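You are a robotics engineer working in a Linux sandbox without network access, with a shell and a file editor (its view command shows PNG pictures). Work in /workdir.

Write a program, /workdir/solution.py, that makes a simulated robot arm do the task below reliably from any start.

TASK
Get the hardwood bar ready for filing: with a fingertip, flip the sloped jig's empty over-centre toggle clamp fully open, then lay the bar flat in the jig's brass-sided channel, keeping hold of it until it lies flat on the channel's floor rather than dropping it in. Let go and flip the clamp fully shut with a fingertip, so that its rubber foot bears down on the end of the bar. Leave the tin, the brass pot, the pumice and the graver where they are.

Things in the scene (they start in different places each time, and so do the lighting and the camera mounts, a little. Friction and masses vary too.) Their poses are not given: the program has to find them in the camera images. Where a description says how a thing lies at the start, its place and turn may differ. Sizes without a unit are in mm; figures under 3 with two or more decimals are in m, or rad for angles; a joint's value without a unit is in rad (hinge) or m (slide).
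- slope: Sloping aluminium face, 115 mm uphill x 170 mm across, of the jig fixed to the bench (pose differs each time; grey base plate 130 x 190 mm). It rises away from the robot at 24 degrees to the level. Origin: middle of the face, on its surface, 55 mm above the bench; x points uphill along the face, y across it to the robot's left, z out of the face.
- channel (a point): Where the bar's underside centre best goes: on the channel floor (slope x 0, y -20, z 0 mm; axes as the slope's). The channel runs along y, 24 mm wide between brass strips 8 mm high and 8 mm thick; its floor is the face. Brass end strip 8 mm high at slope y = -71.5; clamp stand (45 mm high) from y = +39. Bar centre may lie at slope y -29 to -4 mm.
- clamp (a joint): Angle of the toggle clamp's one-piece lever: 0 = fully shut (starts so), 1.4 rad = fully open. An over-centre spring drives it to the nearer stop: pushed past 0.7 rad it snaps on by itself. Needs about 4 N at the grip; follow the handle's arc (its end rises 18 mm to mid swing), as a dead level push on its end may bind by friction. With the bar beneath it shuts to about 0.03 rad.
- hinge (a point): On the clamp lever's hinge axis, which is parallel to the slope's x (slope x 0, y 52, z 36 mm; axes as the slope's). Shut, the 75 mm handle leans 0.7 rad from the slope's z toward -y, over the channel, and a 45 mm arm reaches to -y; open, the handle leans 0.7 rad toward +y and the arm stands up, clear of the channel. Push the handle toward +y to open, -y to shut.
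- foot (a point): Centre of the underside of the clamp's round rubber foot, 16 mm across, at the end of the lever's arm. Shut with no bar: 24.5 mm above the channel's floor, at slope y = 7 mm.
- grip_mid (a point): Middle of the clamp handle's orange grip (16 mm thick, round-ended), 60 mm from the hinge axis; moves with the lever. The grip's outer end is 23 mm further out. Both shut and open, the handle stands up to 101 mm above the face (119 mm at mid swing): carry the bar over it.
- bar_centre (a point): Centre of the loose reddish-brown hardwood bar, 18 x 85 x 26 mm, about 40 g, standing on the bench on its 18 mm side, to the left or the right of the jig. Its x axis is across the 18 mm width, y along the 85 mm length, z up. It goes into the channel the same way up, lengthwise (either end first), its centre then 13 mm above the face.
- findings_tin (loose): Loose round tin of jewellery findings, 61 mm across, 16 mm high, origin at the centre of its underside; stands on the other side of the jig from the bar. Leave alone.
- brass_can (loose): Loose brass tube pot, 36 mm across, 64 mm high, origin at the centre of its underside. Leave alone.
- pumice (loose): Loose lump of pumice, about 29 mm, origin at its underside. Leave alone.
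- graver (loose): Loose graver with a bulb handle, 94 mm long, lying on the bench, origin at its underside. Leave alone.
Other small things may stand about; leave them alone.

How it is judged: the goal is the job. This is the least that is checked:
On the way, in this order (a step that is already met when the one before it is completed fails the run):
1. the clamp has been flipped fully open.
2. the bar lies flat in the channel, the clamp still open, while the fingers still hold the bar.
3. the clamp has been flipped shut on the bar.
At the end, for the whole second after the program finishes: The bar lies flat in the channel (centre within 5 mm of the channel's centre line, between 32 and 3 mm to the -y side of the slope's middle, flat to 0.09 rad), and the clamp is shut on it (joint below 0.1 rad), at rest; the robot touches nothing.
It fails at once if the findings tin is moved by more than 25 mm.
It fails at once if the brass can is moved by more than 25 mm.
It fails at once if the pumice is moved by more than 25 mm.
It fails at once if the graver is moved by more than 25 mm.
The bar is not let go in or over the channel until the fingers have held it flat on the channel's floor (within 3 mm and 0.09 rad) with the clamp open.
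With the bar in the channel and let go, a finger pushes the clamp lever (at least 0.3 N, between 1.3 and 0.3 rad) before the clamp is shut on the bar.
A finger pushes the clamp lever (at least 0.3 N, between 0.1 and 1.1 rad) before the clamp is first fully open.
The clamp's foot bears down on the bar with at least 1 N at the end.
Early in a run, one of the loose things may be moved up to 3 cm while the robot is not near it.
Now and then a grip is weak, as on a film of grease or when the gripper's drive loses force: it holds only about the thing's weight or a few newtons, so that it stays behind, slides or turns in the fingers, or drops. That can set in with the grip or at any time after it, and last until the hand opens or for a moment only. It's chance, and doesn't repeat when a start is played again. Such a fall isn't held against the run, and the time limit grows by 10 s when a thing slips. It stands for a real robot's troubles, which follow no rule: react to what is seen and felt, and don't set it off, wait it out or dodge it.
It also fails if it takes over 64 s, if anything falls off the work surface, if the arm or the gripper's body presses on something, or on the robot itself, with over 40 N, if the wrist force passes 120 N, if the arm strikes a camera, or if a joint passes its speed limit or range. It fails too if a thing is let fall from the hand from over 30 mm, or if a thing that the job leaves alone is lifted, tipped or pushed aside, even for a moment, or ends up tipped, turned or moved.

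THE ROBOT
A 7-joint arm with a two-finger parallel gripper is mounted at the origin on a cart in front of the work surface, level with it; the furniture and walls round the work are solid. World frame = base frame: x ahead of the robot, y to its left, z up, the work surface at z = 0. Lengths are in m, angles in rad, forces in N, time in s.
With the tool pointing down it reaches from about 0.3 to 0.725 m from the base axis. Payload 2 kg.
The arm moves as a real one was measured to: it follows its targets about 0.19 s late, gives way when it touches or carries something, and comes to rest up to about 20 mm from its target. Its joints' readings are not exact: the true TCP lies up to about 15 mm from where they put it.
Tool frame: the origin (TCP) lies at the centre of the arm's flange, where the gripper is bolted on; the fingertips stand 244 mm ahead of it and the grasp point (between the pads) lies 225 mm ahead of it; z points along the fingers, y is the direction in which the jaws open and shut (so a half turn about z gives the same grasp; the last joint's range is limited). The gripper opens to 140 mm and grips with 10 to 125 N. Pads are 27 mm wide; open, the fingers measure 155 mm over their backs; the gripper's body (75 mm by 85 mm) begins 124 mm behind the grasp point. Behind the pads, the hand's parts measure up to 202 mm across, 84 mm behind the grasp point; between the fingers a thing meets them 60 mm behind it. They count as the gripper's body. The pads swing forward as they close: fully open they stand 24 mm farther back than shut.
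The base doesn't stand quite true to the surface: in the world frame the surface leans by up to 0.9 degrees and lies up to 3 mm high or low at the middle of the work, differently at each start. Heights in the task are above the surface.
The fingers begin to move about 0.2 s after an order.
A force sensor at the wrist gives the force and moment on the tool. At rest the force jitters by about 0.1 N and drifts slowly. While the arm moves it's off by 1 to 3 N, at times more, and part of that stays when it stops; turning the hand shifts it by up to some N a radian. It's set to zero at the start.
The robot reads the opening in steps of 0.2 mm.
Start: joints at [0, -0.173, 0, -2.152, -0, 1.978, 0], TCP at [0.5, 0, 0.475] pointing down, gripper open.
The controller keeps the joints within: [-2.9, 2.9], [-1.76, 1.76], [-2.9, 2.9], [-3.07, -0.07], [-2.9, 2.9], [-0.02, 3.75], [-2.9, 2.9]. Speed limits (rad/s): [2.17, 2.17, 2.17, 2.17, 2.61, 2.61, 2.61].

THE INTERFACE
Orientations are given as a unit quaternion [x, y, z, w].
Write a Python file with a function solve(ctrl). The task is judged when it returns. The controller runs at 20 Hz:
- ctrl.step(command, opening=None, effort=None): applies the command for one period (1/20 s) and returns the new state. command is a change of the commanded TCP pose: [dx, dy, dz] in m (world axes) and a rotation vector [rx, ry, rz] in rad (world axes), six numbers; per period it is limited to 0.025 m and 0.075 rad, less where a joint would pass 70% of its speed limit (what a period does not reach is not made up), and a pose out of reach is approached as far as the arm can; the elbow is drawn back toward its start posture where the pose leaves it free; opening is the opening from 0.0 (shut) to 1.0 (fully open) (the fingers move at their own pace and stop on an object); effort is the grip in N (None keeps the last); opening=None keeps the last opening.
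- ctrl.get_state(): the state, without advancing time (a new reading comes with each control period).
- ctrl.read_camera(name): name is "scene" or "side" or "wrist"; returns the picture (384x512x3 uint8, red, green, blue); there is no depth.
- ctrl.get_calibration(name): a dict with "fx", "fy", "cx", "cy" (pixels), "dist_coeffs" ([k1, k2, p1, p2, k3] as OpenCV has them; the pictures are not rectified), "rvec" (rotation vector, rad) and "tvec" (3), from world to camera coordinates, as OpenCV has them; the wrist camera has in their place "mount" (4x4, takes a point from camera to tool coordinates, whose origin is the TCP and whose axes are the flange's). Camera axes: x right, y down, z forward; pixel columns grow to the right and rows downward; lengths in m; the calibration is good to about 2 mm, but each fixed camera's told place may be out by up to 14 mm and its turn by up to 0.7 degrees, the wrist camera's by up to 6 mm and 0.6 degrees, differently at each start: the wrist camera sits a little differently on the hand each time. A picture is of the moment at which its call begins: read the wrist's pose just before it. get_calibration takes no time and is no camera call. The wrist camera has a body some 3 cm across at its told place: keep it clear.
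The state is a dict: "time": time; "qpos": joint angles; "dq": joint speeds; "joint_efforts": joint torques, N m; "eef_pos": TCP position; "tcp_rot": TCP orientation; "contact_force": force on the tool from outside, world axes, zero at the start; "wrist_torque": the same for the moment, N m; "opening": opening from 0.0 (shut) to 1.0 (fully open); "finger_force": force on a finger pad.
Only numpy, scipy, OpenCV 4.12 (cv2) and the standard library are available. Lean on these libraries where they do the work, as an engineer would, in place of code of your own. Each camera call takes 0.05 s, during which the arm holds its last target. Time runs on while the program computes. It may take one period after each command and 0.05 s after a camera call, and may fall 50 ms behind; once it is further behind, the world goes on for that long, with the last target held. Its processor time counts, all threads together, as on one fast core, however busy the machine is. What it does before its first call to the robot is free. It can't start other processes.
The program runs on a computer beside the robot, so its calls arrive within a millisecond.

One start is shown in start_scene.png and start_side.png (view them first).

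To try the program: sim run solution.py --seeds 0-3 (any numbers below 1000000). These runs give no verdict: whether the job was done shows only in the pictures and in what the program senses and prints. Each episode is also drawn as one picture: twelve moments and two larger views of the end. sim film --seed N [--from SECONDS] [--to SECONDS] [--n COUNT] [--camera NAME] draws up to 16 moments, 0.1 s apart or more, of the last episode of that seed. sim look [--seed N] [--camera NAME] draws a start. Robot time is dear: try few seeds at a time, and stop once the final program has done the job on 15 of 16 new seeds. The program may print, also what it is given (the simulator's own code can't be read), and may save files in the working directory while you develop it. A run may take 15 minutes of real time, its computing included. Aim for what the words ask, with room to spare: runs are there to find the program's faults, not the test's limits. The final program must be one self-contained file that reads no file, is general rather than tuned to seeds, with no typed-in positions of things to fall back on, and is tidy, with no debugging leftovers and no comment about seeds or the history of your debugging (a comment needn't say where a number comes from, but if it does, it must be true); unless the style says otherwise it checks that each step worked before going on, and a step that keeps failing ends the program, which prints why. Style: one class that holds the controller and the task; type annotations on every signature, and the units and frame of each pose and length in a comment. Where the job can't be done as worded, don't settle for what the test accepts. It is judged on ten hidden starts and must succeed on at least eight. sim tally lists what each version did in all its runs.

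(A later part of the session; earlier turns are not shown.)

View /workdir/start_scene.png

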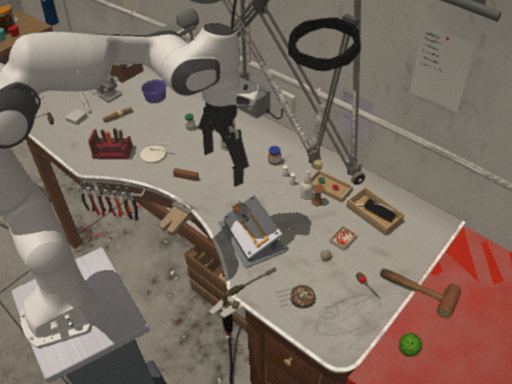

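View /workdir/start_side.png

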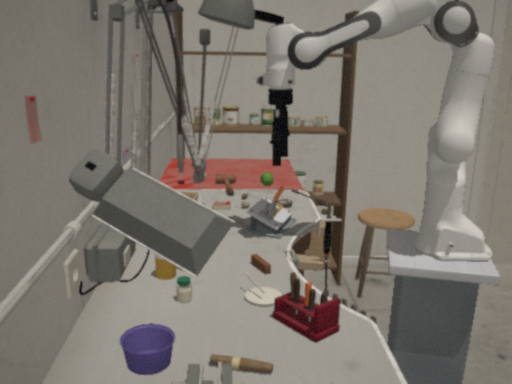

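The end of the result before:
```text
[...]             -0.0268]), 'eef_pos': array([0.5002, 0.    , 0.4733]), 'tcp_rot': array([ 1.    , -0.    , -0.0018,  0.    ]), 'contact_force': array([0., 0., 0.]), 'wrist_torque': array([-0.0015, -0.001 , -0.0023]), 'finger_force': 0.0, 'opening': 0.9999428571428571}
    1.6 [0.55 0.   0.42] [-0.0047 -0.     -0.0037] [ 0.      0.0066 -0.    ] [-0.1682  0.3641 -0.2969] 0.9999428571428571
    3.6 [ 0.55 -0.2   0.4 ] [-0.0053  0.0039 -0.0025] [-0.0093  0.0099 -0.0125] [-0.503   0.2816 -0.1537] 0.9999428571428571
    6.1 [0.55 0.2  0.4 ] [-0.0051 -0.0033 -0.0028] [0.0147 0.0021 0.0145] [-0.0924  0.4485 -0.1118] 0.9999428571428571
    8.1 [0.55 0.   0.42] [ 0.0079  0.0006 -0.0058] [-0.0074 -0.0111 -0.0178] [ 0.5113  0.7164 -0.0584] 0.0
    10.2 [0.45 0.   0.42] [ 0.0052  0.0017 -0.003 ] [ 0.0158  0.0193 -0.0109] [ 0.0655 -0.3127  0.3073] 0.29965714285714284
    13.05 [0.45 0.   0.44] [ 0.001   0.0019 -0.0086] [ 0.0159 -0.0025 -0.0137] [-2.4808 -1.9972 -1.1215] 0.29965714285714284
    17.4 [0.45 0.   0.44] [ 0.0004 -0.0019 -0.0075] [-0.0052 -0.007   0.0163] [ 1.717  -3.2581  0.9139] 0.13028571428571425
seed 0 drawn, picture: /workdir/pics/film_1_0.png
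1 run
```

```bash
cd /workdir; python3 -c "
import cv2,numpy as np,pickle
cal,log,pics=pickle.load(open('d/probe.pkl','rb'))
im=[p[2][:,:,::-1] for p in pics]
w=[p[2][:,:,::-1] for p in pics if p[0]=='wrist']
print(len(w))
w.append(im[-2])
cv2.imwrite('m.png',np.vstack([np.hstack(w[i*3:i*3+3]) for i in range(3)]))
cv2.imwrite('m2.png',cv2.resize(w[1],None,fx=3,fy=3,interpolation=cv2.INTER_CUBIC))
np.set_printoptions(precision=4,suppress=True)
for p,q,s in log[:70]: print(round(s['time'],2),p,s['eef_pos']-p,s['contact_force'])
"
```

View /workdir/m.png

View /workdir/m2.png

View /workdir/pics/film_1_0.png

```text
8
0.2 [0.5009 0.     0.4726] [-0.0006  0.      0.0007] [-0.1972 -0.049  -0.1653]
0.25 [0.5027 0.     0.4707] [-0.0024  0.      0.0026] [-0.0681 -0.1888  0.0252]
0.3 [0.5054 0.     0.4677] [-0.0052  0.      0.0055] [-0.1322 -0.0409  0.1694]
0.35 [0.509  0.     0.4639] [-0.0086 -0.      0.009 ] [-0.0287  0.2378  0.6232]
0.4 [0.5131 0.     0.4595] [-0.0126 -0.      0.0127] [-0.5374 -0.045   0.7417]
0.45 [0.5178 0.     0.4545] [-0.0164 -0.      0.0161] [-0.4533 -0.1042  0.8207]
0.5 [0.5226 0.     0.4493] [-0.0198  0.      0.019 ] [-0.6245 -0.049   0.729 ]
0.55 [0.5276 0.     0.444 ] [-0.0227 -0.      0.0209] [-0.6621  0.0802  0.237 ]
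0.6 [0.5325 0.     0.4387] [-0.0249  0.      0.0216] [-0.7208 -0.0999  0.5286]
0.65 [0.5371 0.     0.4338] [-0.0263  0.      0.0212] [-0.5614  0.6295  0.721 ]
0.7 [0.5413 0.     0.4293] [-0.0269  0.      0.0197] [-1.0733  0.0614  0.0465]
0.75 [0.5448 0.     0.4255] [-0.0264 -0.      0.0175] [-0.916  -0.1432  0.3417]
0.8 [0.5476 0.     0.4226] [-0.0248 -0.      0.0145] [-0.5021  0.3656 -0.3579]
0.85 [0.5494 0.     0.4207] [-0.0222  0.      0.0108] [ 0.2264 -0.4651 -0.1633]
0.9 [0.55 0.   0.42] [-0.0186  0.      0.0064] [-0.0647 -0.0487 -0.6723]
0.95 [0.55 0.   0.42] [-0.0148  0.      0.0021] [ 0.0771 -0.4884 -0.7865]
1.0 [0.55 0.   0.42] [-0.0117 -0.     -0.0014] [ 0.5854  0.2764 -1.1784]
1.05 [0.55 0.   0.42] [-0.0092 -0.     -0.0039] [ 0.3141  0.1024 -0.8339]
1.1 [0.55 0.   0.42] [-0.0075  0.     -0.0054] [ 0.2799  0.0153 -0.7827]
1.15 [0.55 0.   0.42] [-0.0064  0.     -0.006 ] [ 0.2999  0.0644 -0.7529]
1.2 [0.55 0.   0.42] [-0.0058 -0.     -0.0058] [ 0.3825  0.3983 -0.6299]
1.25 [0.55 0.   0.42] [-0.0055  0.     -0.0053] [-0.3305 -0.0402  0.0209]
1.3 [0.55 0.   0.42] [-0.0052  0.     -0.0047] [-0.3711 -0.1561  0.1749]
1.35 [0.55 0.   0.42] [-0.0049 -0.     -0.0043] [-0.2132 -0.1057  0.1391]
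1.4 [0.55 0.   0.42] [-0.0048 -0.     -0.004 ] [-0.114   0.3464 -0.1042]
1.45 [0.55 0.   0.42] [-0.0047 -0.     -0.0038] [-0.1927  0.1345  0.0395]
1.5 [0.55 0.   0.42] [-0.0047  0.     -0.0037] [-0.2168  0.2235 -0.1193]
1.55 [0.55 0.   0.42] [-0.0047 -0.     -0.0037] [-0.0799  0.0972 -0.1887]
1.6 [0.55 0.   0.42] [-0.0047 -0.     -0.0037] [-0.1682  0.3641 -0.2969]
1.7 [ 0.55   -0.0009  0.4199] [-0.0047  0.0009 -0.0036] [-0.0516  0.104  -0.2034]
1.75 [ 0.55   -0.0036  0.4196] [-0.0047  0.0036 -0.0034] [ 0.1864  0.2493 -0.282 ]
1.8 [ 0.55   -0.0079  0.4192] [-0.0047  0.0079 -0.0029] [-0.0258  0.2161 -0.1534]
1.85 [ 0.55   -0.0137  0.4186] [-0.0047  0.0136 -0.0024] [ 0.1317  0.8774 -0.2382]
1.9 [ 0.55   -0.0208  0.4179] [-0.0047  0.0198 -0.0016] [ 0.1654  1.0715 -0.1965]
1.95 [ 0.55   -0.029   0.4171] [-0.0047  0.0263 -0.0008] [ 0.5577  1.4811 -0.4185]
2.0 [ 0.55   -0.0383  0.4162] [-0.0047  0.0323  0.0001] [-0.0133  1.5002 -0.2629]
2.05 [ 0.55   -0.0483  0.4152] [-0.0048  0.0375  0.0011] [ 0.5784  1.5987 -0.1987]
2.1 [ 0.55   -0.0591  0.4141] [-0.0049  0.0416  0.0019] [-0.3022  1.5222  0.1866]
2.15 [ 0.55   -0.0704  0.413 ] [-0.0051  0.0446  0.0026] [-0.3698  1.8994 -0.3205]
2.2 [ 0.55   -0.0821  0.4118] [-0.0054  0.0466  0.0031] [-0.8096  1.1549  0.1888]
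2.25 [ 0.55   -0.094   0.4106] [-0.0058  0.0476  0.0034] [0.1034 0.8808 0.5553]
2.3 [ 0.55   -0.106   0.4094] [-0.0062  0.048   0.0034] [-0.2247  1.4724  0.2974]
2.35 [ 0.55   -0.1179  0.4082] [-0.0067  0.0477  0.0034] [ 0.1003  0.2966 -0.4884]
2.4 [ 0.55   -0.1296  0.407 ] [-0.0072  0.047   0.0033] [-0.0791  0.4453 -0.6586]
2.45 [ 0.55   -0.1409  0.4059] [-0.0076  0.046   0.0032] [-0.2056  0.8389 -0.3279]
2.5 [ 0.55   -0.1517  0.4048] [-0.008   0.0445  0.003 ] [-0.3427  0.0243 -0.4942]
2.55 [ 0.55   -0.1617  0.4038] [-0.0083  0.0426  0.0028] [-0.0508 -0.0083 -0.2019]
2.6 [ 0.55   -0.171   0.4029] [-0.0085  0.0403  0.0026] [-0.3072 -0.5117 -0.3634]
2.65 [ 0.55   -0.1792  0.4021] [-0.0087  0.0375  0.0023] [ 0.2195 -0.1708 -0.2233]
2.7 [ 0.55   -0.1863  0.4014] [-0.0089  0.0341  0.0019] [-0.1914  0.1792 -0.8865]
2.75 [ 0.55   -0.1921  0.4008] [-0.009   0.0303  0.0015] [ 0.0772  0.1047 -0.6448]
2.8 [ 0.55   -0.1964  0.4004] [-0.009   0.0258  0.0009] [ 0.3558 -0.6079 -0.7421]
2.85 [ 0.55   -0.1991  0.4001] [-0.0089  0.0208  0.0003] [-0.0622 -1.2059 -0.0054]
2.9 [ 0.55 -0.2   0.4 ] [-0.0087  0.0152 -0.0005] [ 0.3489 -0.969  -0.0408]
2.95 [ 0.55 -0.2   0.4 ] [-0.0084  0.01   -0.0012] [ 0.2817 -0.667   0.1236]
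3.0 [ 0.55 -0.2   0.4 ] [-0.008   0.0062 -0.0018] [-0.2278 -1.3132 -0.2576]
3.05 [ 0.55 -0.2   0.4 ] [-0.0075  0.0038 -0.0023] [ 0.3265 -0.7901 -0.2498]
3.1 [ 0.55 -0.2   0.4 ] [-0.0071  0.0026 -0.0027] [ 0.3955 -0.0787 -0.3355]
3.15 [ 0.55 -0.2   0.4 ] [-0.0066  0.0023 -0.0029] [ 0.379  -0.135  -0.7293]
3.2 [ 0.55 -0.2   0.4 ] [-0.0063  0.0024 -0.0029] [ 0.1783 -0.157  -0.4279]
3.25 [ 0.55 -0.2   0.4 ] [-0.006   0.0025 -0.0028] [ 0.2495 -0.0938 -0.0922]
3.3 [ 0.55 -0.2   0.4 ] [-0.0059  0.0028 -0.0027] [ 0.0761  0.0386 -0.2078]
3.35 [ 0.55 -0.2   0.4 ] [-0.0057  0.003  -0.0026] [-0.0282 -0.1008  0.107 ]
3.4 [ 0.55 -0.2   0.4 ] [-0.0056  0.0033 -0.0025] [-0.1624 -0.0043 -0.0815]
3.45 [ 0.55 -0.2   0.4 ] [-0.0055  0.0035 -0.0025] [-0.2446  0.104  -0.0796]
3.5 [ 0.55 -0.2   0.4 ] [-0.0054  0.0037 -0.0024] [-0.2079  0.3602 -0.0834]
3.55 [ 0.55 -0.2   0.4 ] [-0.0053  0.0038 -0.0024] [-0.2524  0.167  -0.0343]
3.6 [ 0.55 -0.2   0.4 ] [-0.0053  0.0039 -0.0025] [-0.503   0.2816 -0.1537]
3.7 [ 0.55  -0.199  0.4  ] [-0.0053  0.0028 -0.0025] [-0.3816  0.2355 -0.2531]
3.75 [ 0.55   -0.1962  0.4   ] [-0.0054 -0.     -0.0025] [-0.3027  0.1291 -0.3951]
```

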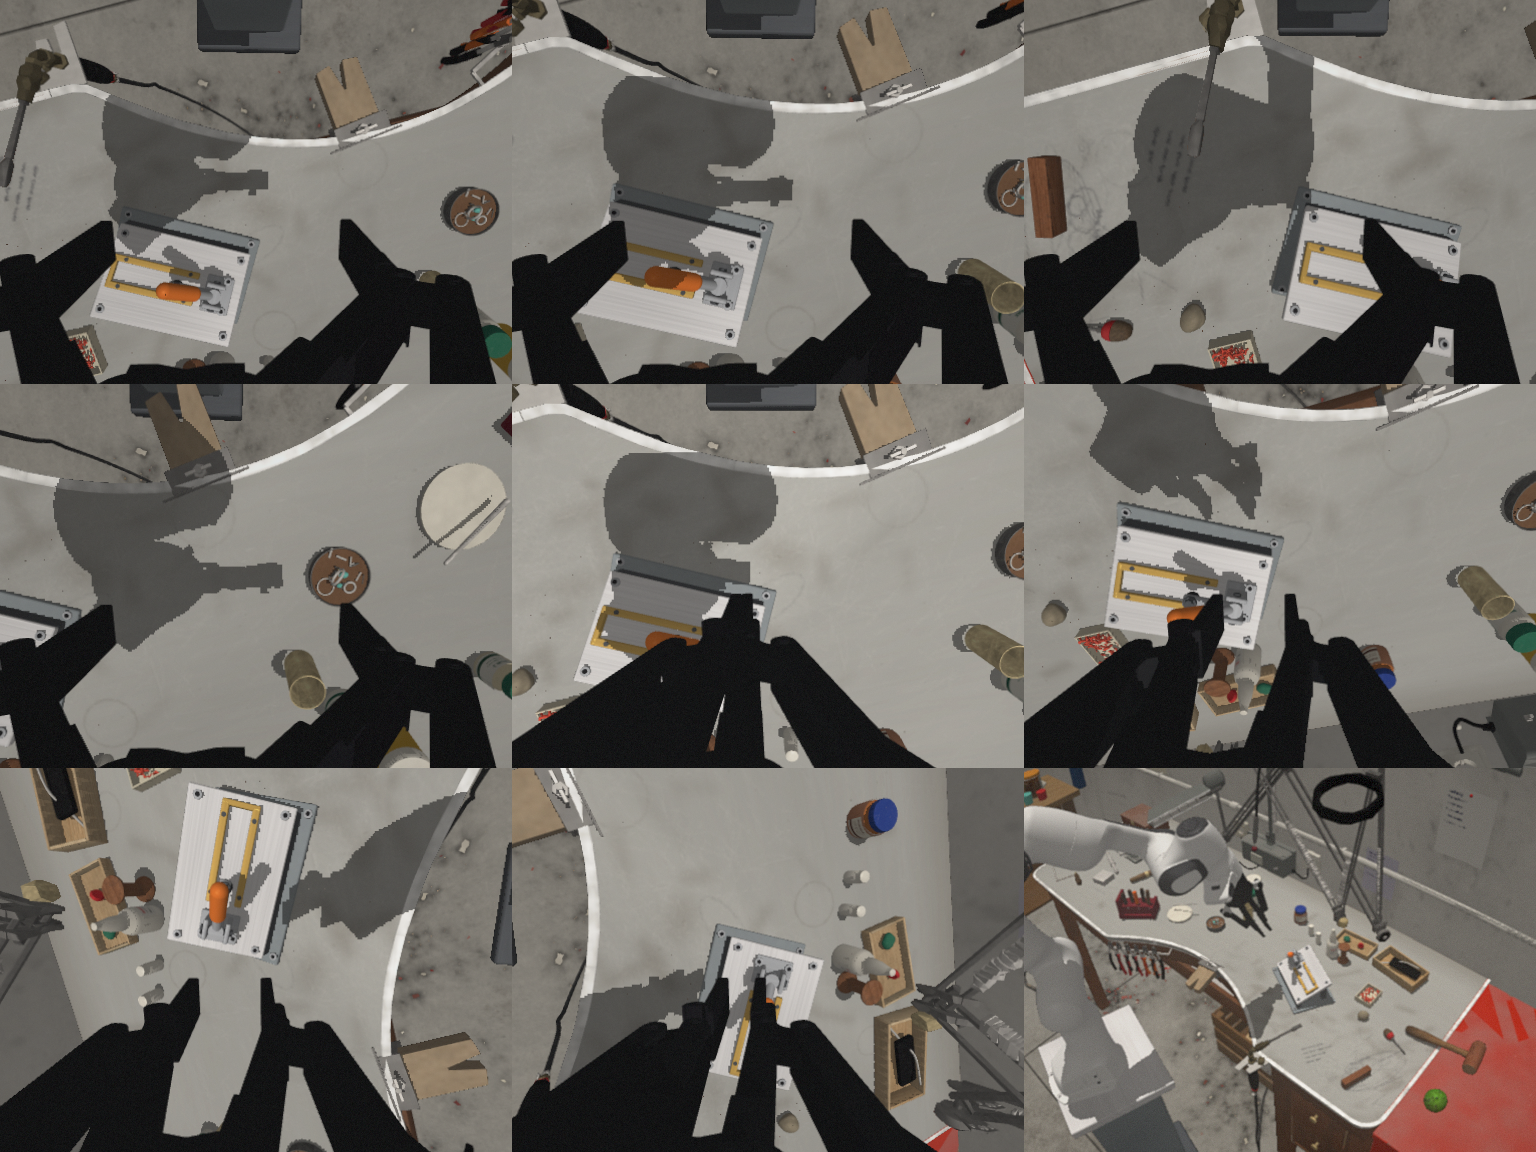

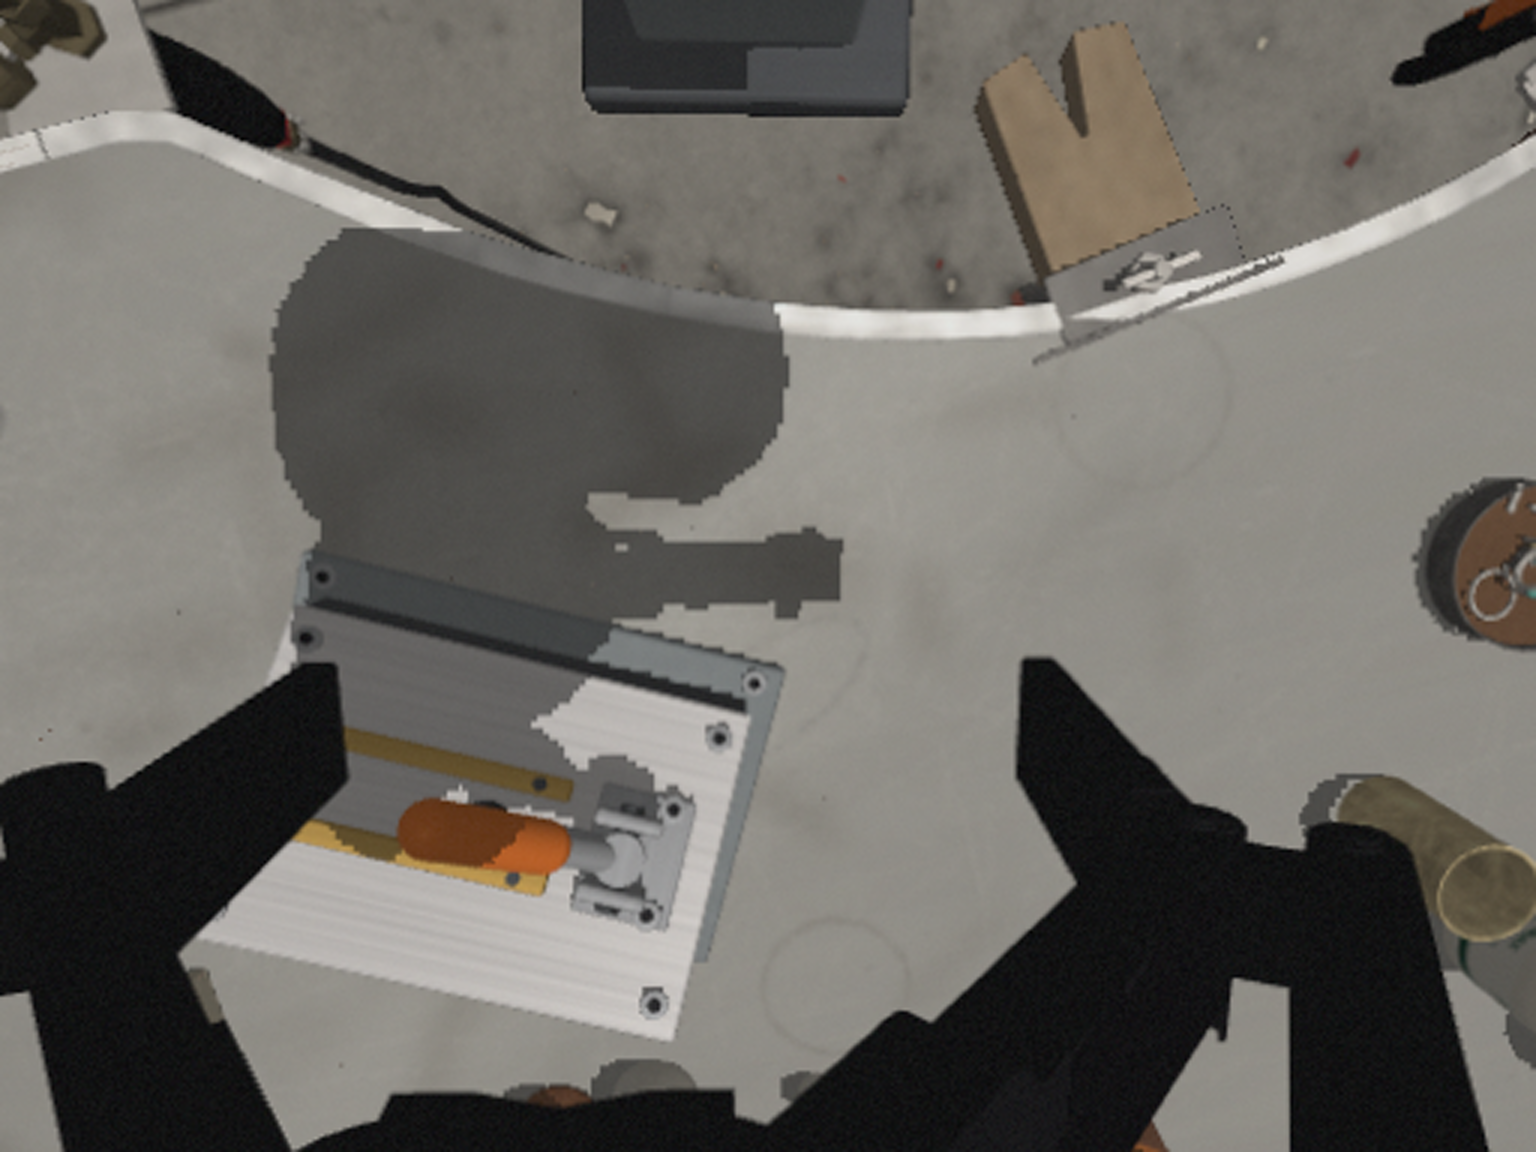

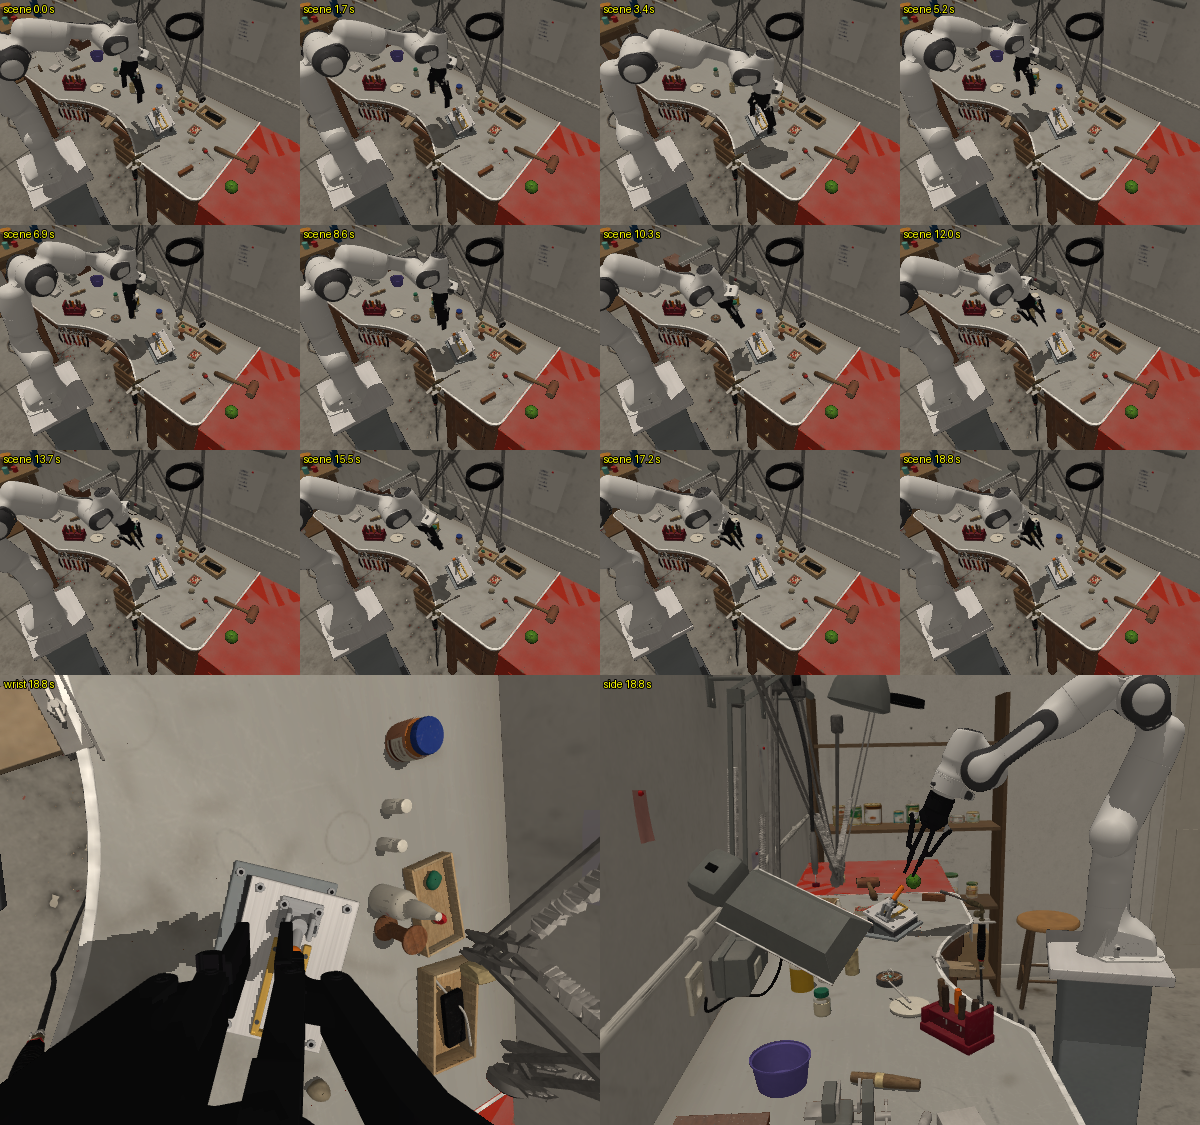

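```bash
cd /workdir; mkdir -p looks; for s in $(seq 0 23); do for c in scene wrist; do f=$(sim look --seed $s --camera $c | awk '{print $2}'); cp $f looks/${c}_$s.png; done; done; python3 -c "
import cv2,numpy as np
im=[cv2.resize(cv2.imread(f'looks/scene_{i}.png')[110:350,110:430],None,fx=1.25,fy=1.25) for i in range(4,24)]
cv2.imwrite('m.png',np.vstack([np.hstack(im[i*4:i*4+4]) for i in range(5)]))
im=[cv2.resize(cv2.imread(f'looks/wrist_{i}.png'),(400,300),interpolation=cv2.INTER_AREA) for i in range(4,24)]
cv2.imwrite('m2.png',np.vstack([np.hstack(im[i*4:i*4+4]) for i in range(5)]))
import pickle
cal,log,pics=pickle.load(open('d/probe.pkl','rb'))
w=[p[2][:,:,::-1] for p in pics if p[0]=='wrist']
cv2.imwrite('m3.png',cv2.resize(w[6][:220,120:360],None,fx=6,fy=6,interpolation=cv2.INTER_CUBIC))
"
```

View /workdir/m.png

View /workdir/m2.png

View /workdir/m3.png

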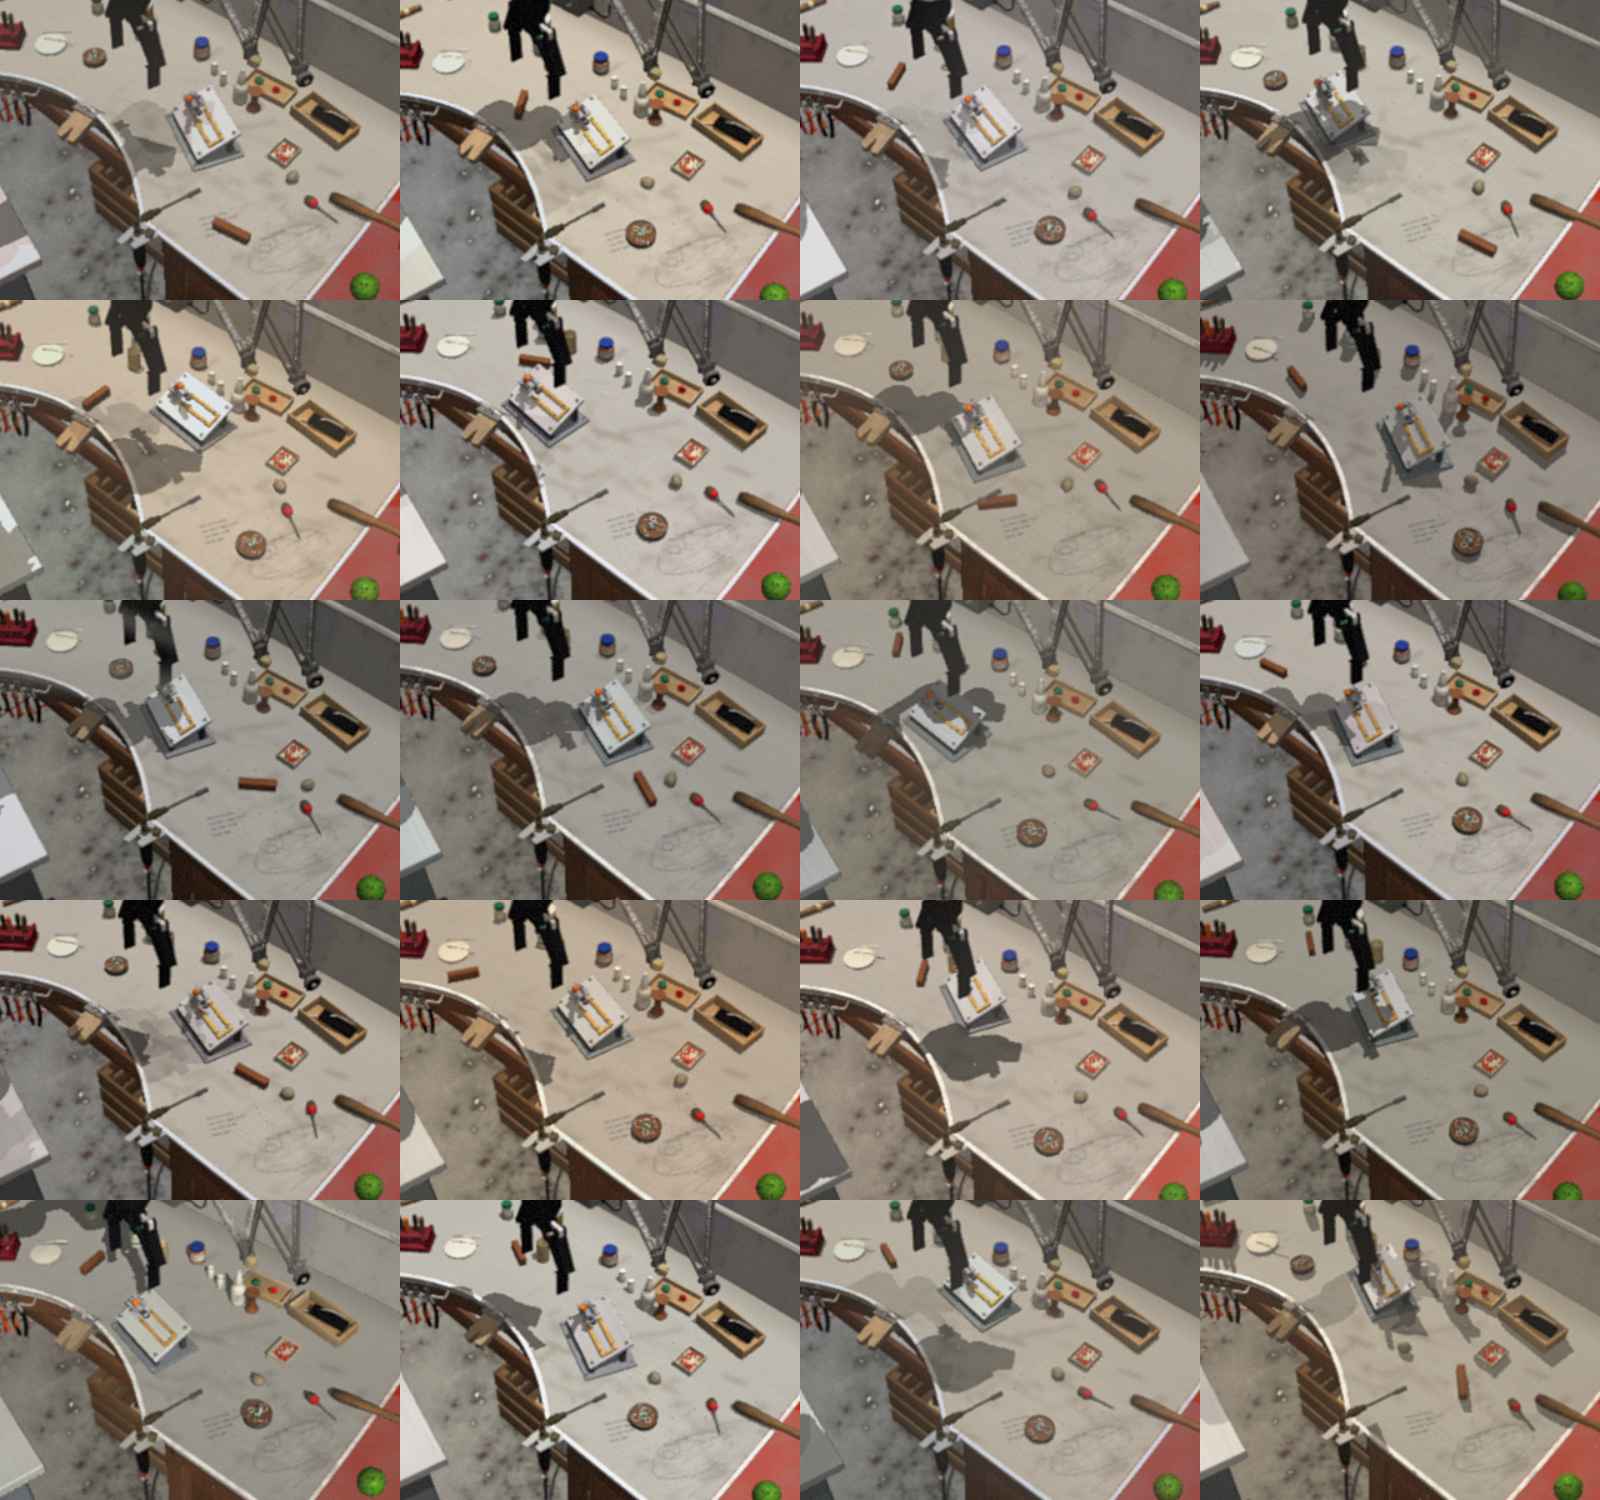

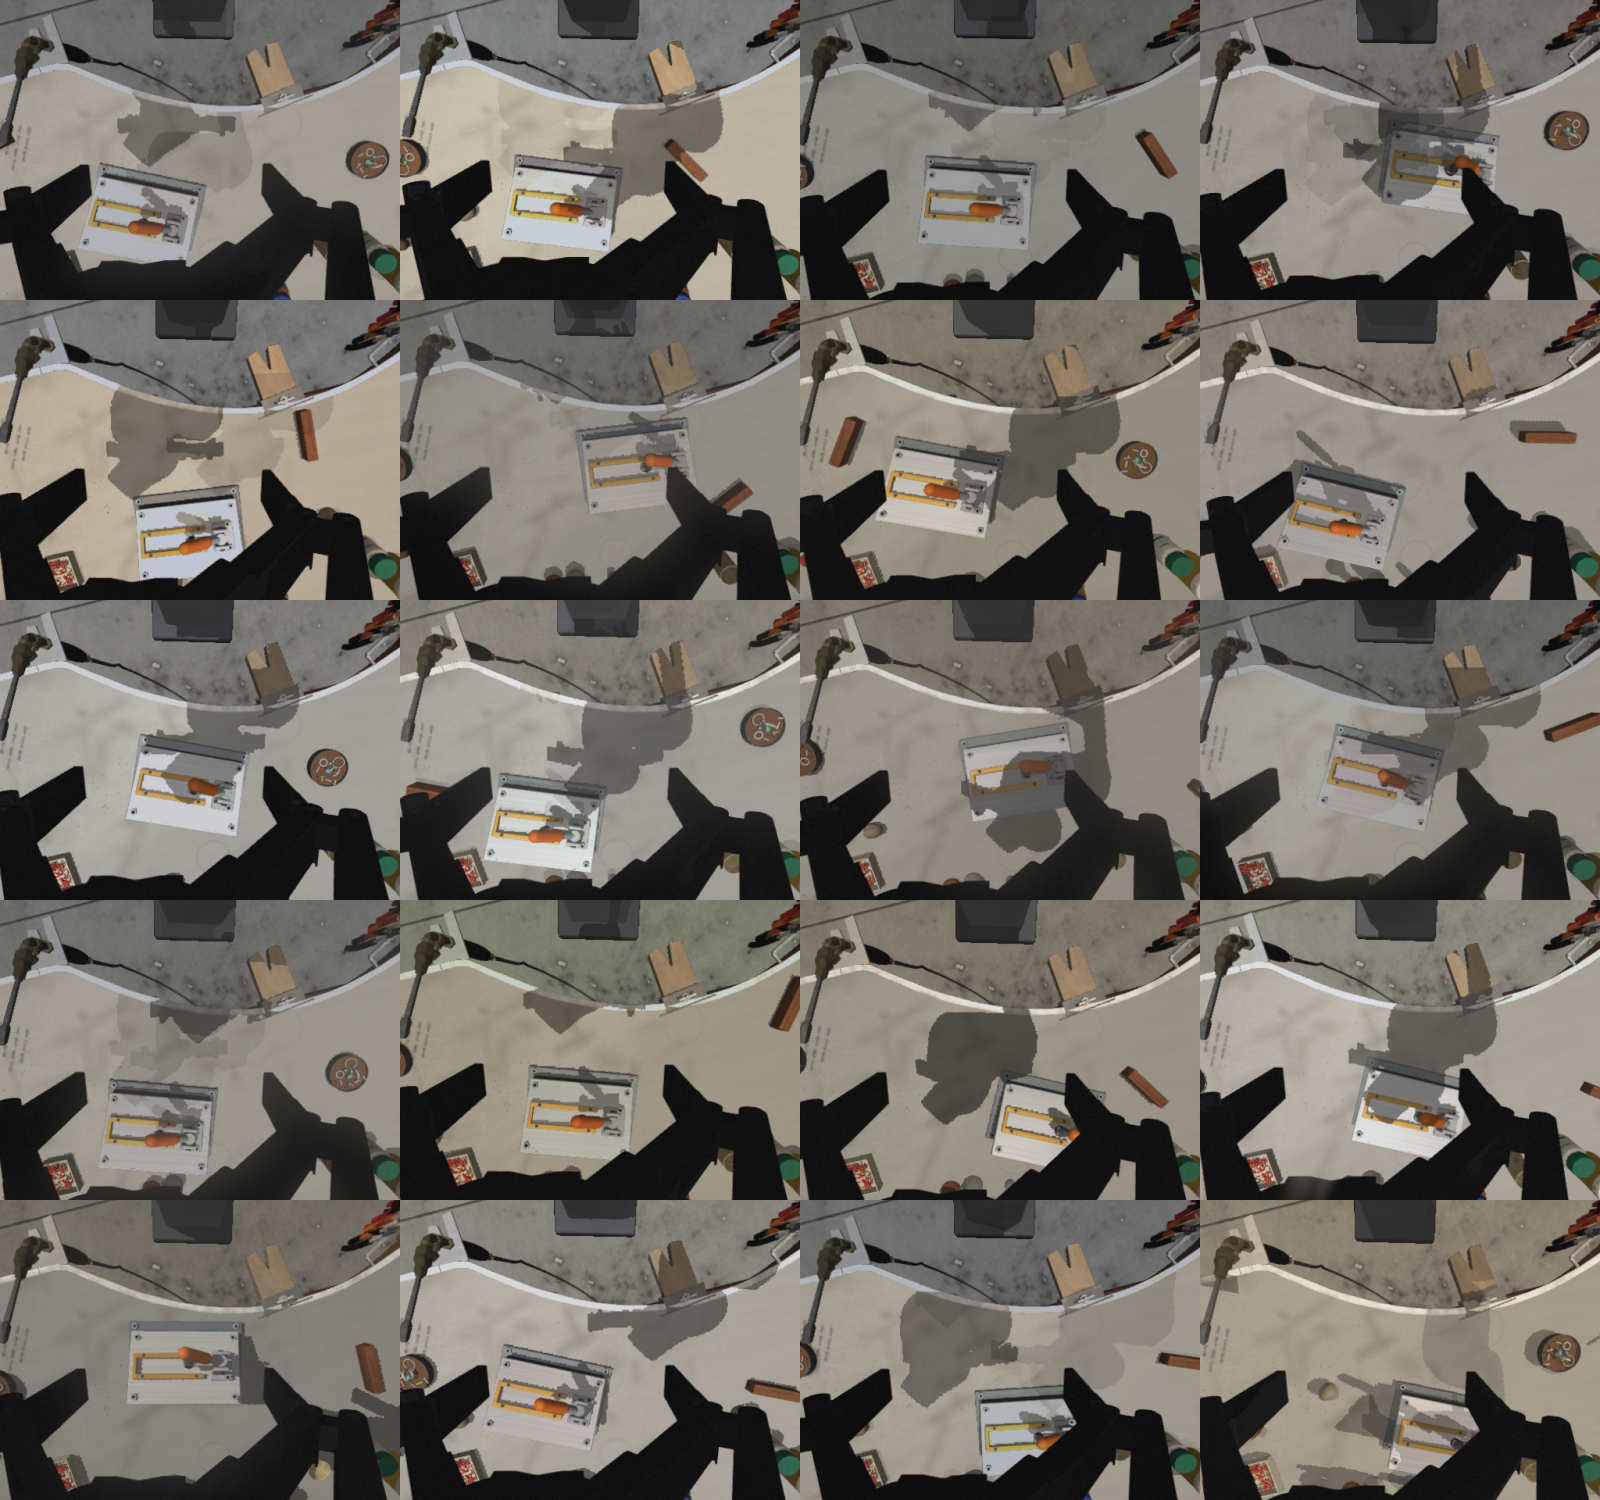

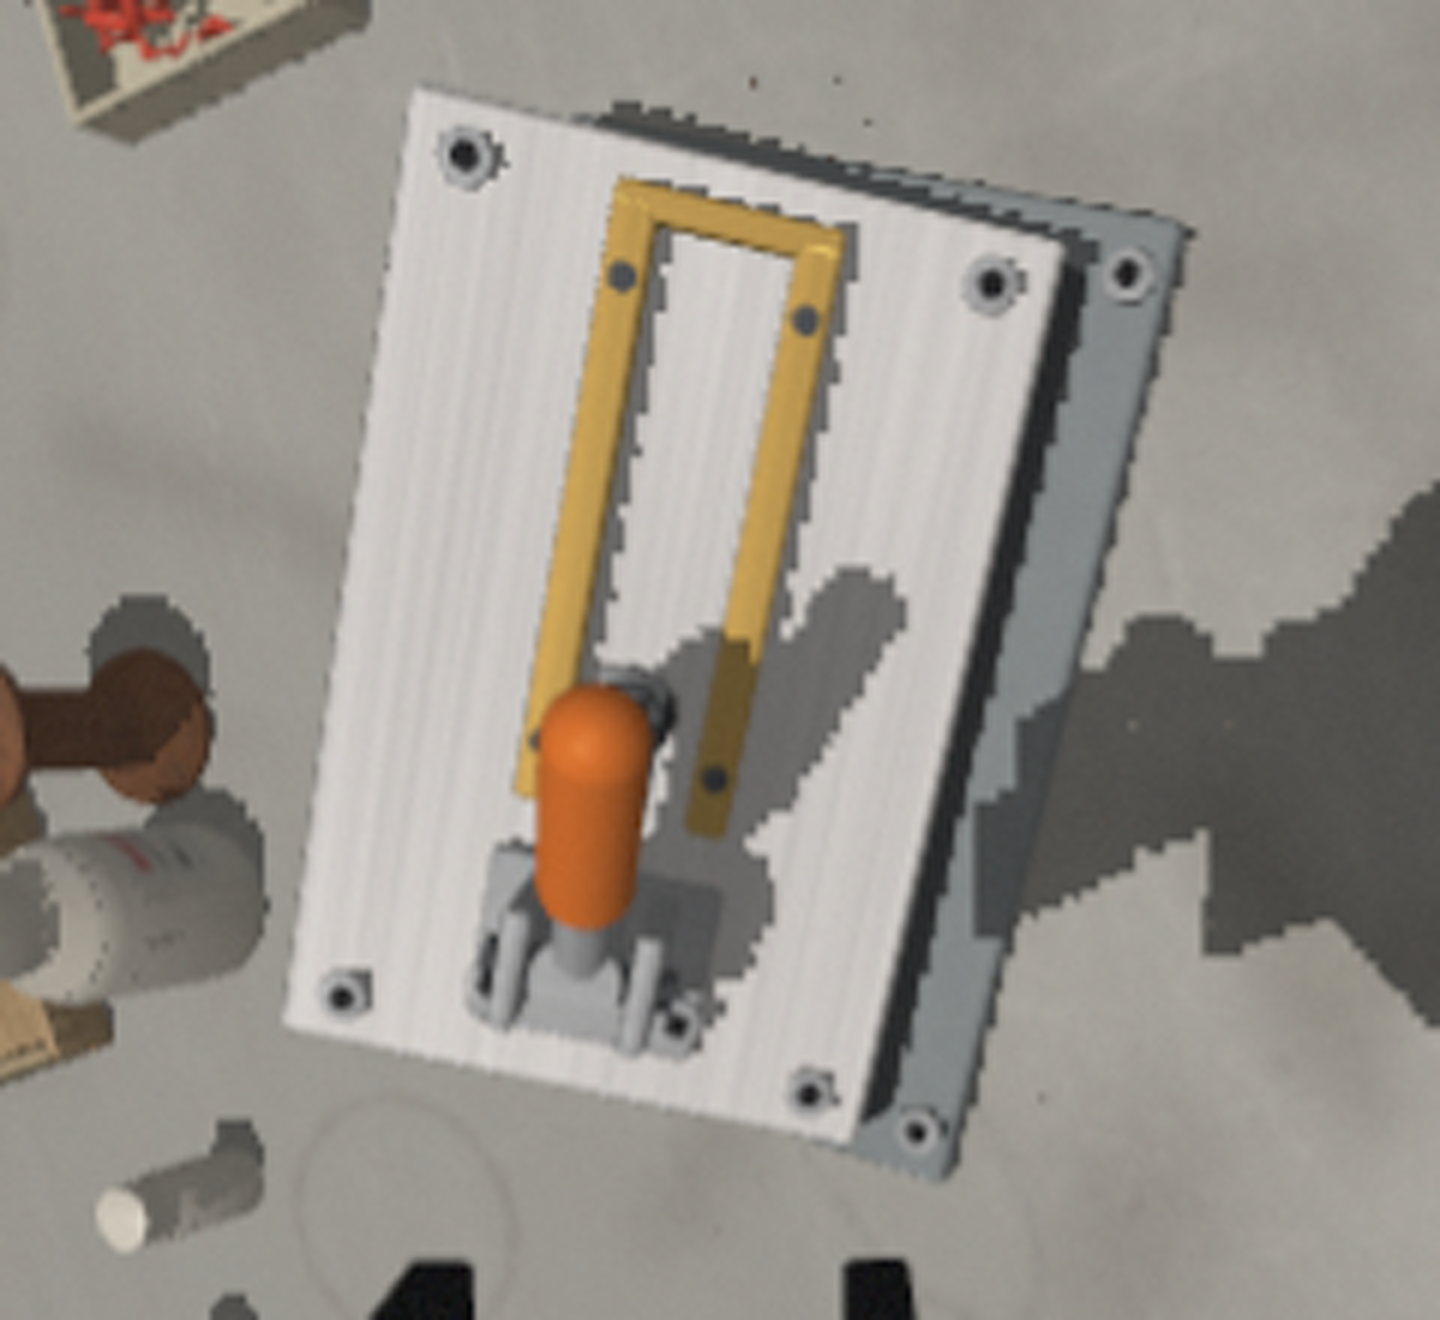

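```bash
cd /workdir; cat > meas.py <<'E'
import cv2,numpy as np,pickle
from scipy.spatial.transform import Rotation as R
np.set_printoptions(precision=4,suppress=True,linewidth=150)
cal,log,pics=pickle.load(open('d/probe.pkl','rb'))
W=[p for p in pics if p[0]=='wrist']; c=cal['wrist']
K=np.array([[c['fx'],0,c['cx']],[0,c['fy'],c['cy']],[0,0,1]]);D=c['dist_coeffs']
def T(s):
    M=np.eye(4);M[:3,:3]=R.from_quat(s['tcp_rot']).as_matrix();M[:3,3]=s['eef_pos'];return M@c['mount']
z=lambda p:(np.array(p,float)+.5)/6-.5+[120,0]
uv=z([(415,88),(1062,242),(850,1143),(285,1022)])
X=np.array([[57.5,-85,0],[-57.5,-85,0],[-57.5,85,0],[57.5,85,0]])/1e3
ok,r,t=cv2.solvePnP(X,uv,K,D)
M=np.eye(4);M[:3,:3]=cv2.Rodrigues(r)[0];M[:3,3]=t.ravel()
J=T(W[6][1])@M;print(J,R.from_matrix(J[:3,:3]).as_euler('ZYX',degrees=True))
def back(p,h):
    d=np.r_[cv2.undistortPoints(z([p])[None],K,D).ravel(),1];Mi=np.linalg.inv(M);o=Mi[:3,3];d=Mi[:3,:3]@d
    return 1e3*(o+d*(h/1e3-o[2])/d[2])
for p,h in [((464,154),3),((992,284),3),((809,1094),3),((342,997),3),((621,276),8),((805,320),8),((713,778),8),((677,1026),7),((620,178),8),((843,232),8),((652,222),8),((797,258),8),((686,830),8),((724,838),8),((515,793),8),((1127,273),-18),((917,1132),-18)]: print(p,back(p,h))
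for w in W: 
    Mi=np.linalg.inv(T(w[1]))@J
    print(cv2.projectPoints(X,cv2.Rodrigues(Mi[:3,:3])[0],Mi[:3,3],K,D)[0].ravel().round(1))
# torch tip
def ray(w,p):
    C=T(w[1]);d=C[:3,:3]@np.r_[cv2.undistortPoints(np.array([[p]],float),K,D).ravel(),1];return C[:3,3],d/np.linalg.norm(d)
def tri(rs):
    A=sum(np.eye(3)-np.outer(d,d) for o,d in rs);b=sum((np.eye(3)-np.outer(d,d))@o for o,d in rs);return np.linalg.solve(A,b)
print('torch tip',tri([ray(W[0],(5,185)),ray(W[2],(170,153))]),tri([ray(W[0],(28,92)),ray(W[2],(192,48))]))
print('bar',ray(W[2],(20,195)))
im=[cv2.resize(cv2.imread(f'looks/wrist_{i}.png')[205:275,a:a+70],None,fx=5,fy=5,interpolation=cv2.INTER_CUBIC) for i in (0,1,5,9,14,17) for a in (65,320)]
cv2.imwrite('m.png',np.vstack([np.hstack(im[i*4:i*4+4]) for i in range(3)]))
E
python3 meas.py
```

View /workdir/m.png

```text
[[ 0.8881  0.2466 -0.3879  0.6272]
 [-0.2352  0.9689  0.0774 -0.0743]
 [ 0.3949  0.0225  0.9184  0.064 ]
 [ 0.      0.      0.      1.    ]] [-14.836  -23.2621   1.4046]
(464, 154) [ 46.8884 -76.1987   3.    ]
(992, 284) [-47.1723 -75.6422   3.    ]
(809, 1094) [-46.951  75.839   3.   ]
(342, 997) [46.4972 76.7608  3.    ]
(621, 276) [ 16.0825 -62.6012   8.    ]
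(805, 320) [-16.601  -62.5489   8.    ]
(713, 778) [-16.4391  18.4677   8.    ]
(677, 1026) [-18.9351  66.9402   7.    ]
(620, 178) [ 19.0529 -77.7162   8.    ]
(843, 232) [-20.055  -77.6366   8.    ]
(652, 222) [ 12.4139 -72.1481   8.    ]
(797, 258) [-13.1704 -71.9376   8.    ]
(686, 830) [-13.3809  29.0754   8.    ]
(724, 838) [-20.6606  28.985    8.    ]
(515, 793) [19.2447 29.3036  8.    ]
(1127, 273) [-71.5855 -85.0295 -18.    ]
(917, 1132) [-71.3651  84.9464 -18.    ]
[100.2 308.6 130.  217.  258.1 248.6 236.1 340.7]
[ 69.6 302.3 107.  194.8 257.8 232.3 231.6 340.6]
[266.5 313.7 291.2 199.8 449.4 238.2 436.6 354.5]
[-167.5  312.1 -107.7  194.3   62.8  236.    18.7  352.6]
[ 72.  288.  107.  179.9 260.3 215.8 235.6 324.5]
[ 85.4 234.2  98.5 134.4 252.6 166.9 232.2 259.3]
[188.7  14.1 296.4  40.1 261.4 190.2 167.1 169.8]
[274.1 311.4 185.  290.8 217.  158.2 310.1 182.1]
torch tip [ 0.5003 -0.2493  0.0992] [ 0.406  -0.2357  0.0586]
bar (array([ 0.4738, -0.1716,  0.3787]), array([ 0.1702, -0.5887, -0.7902]))
```

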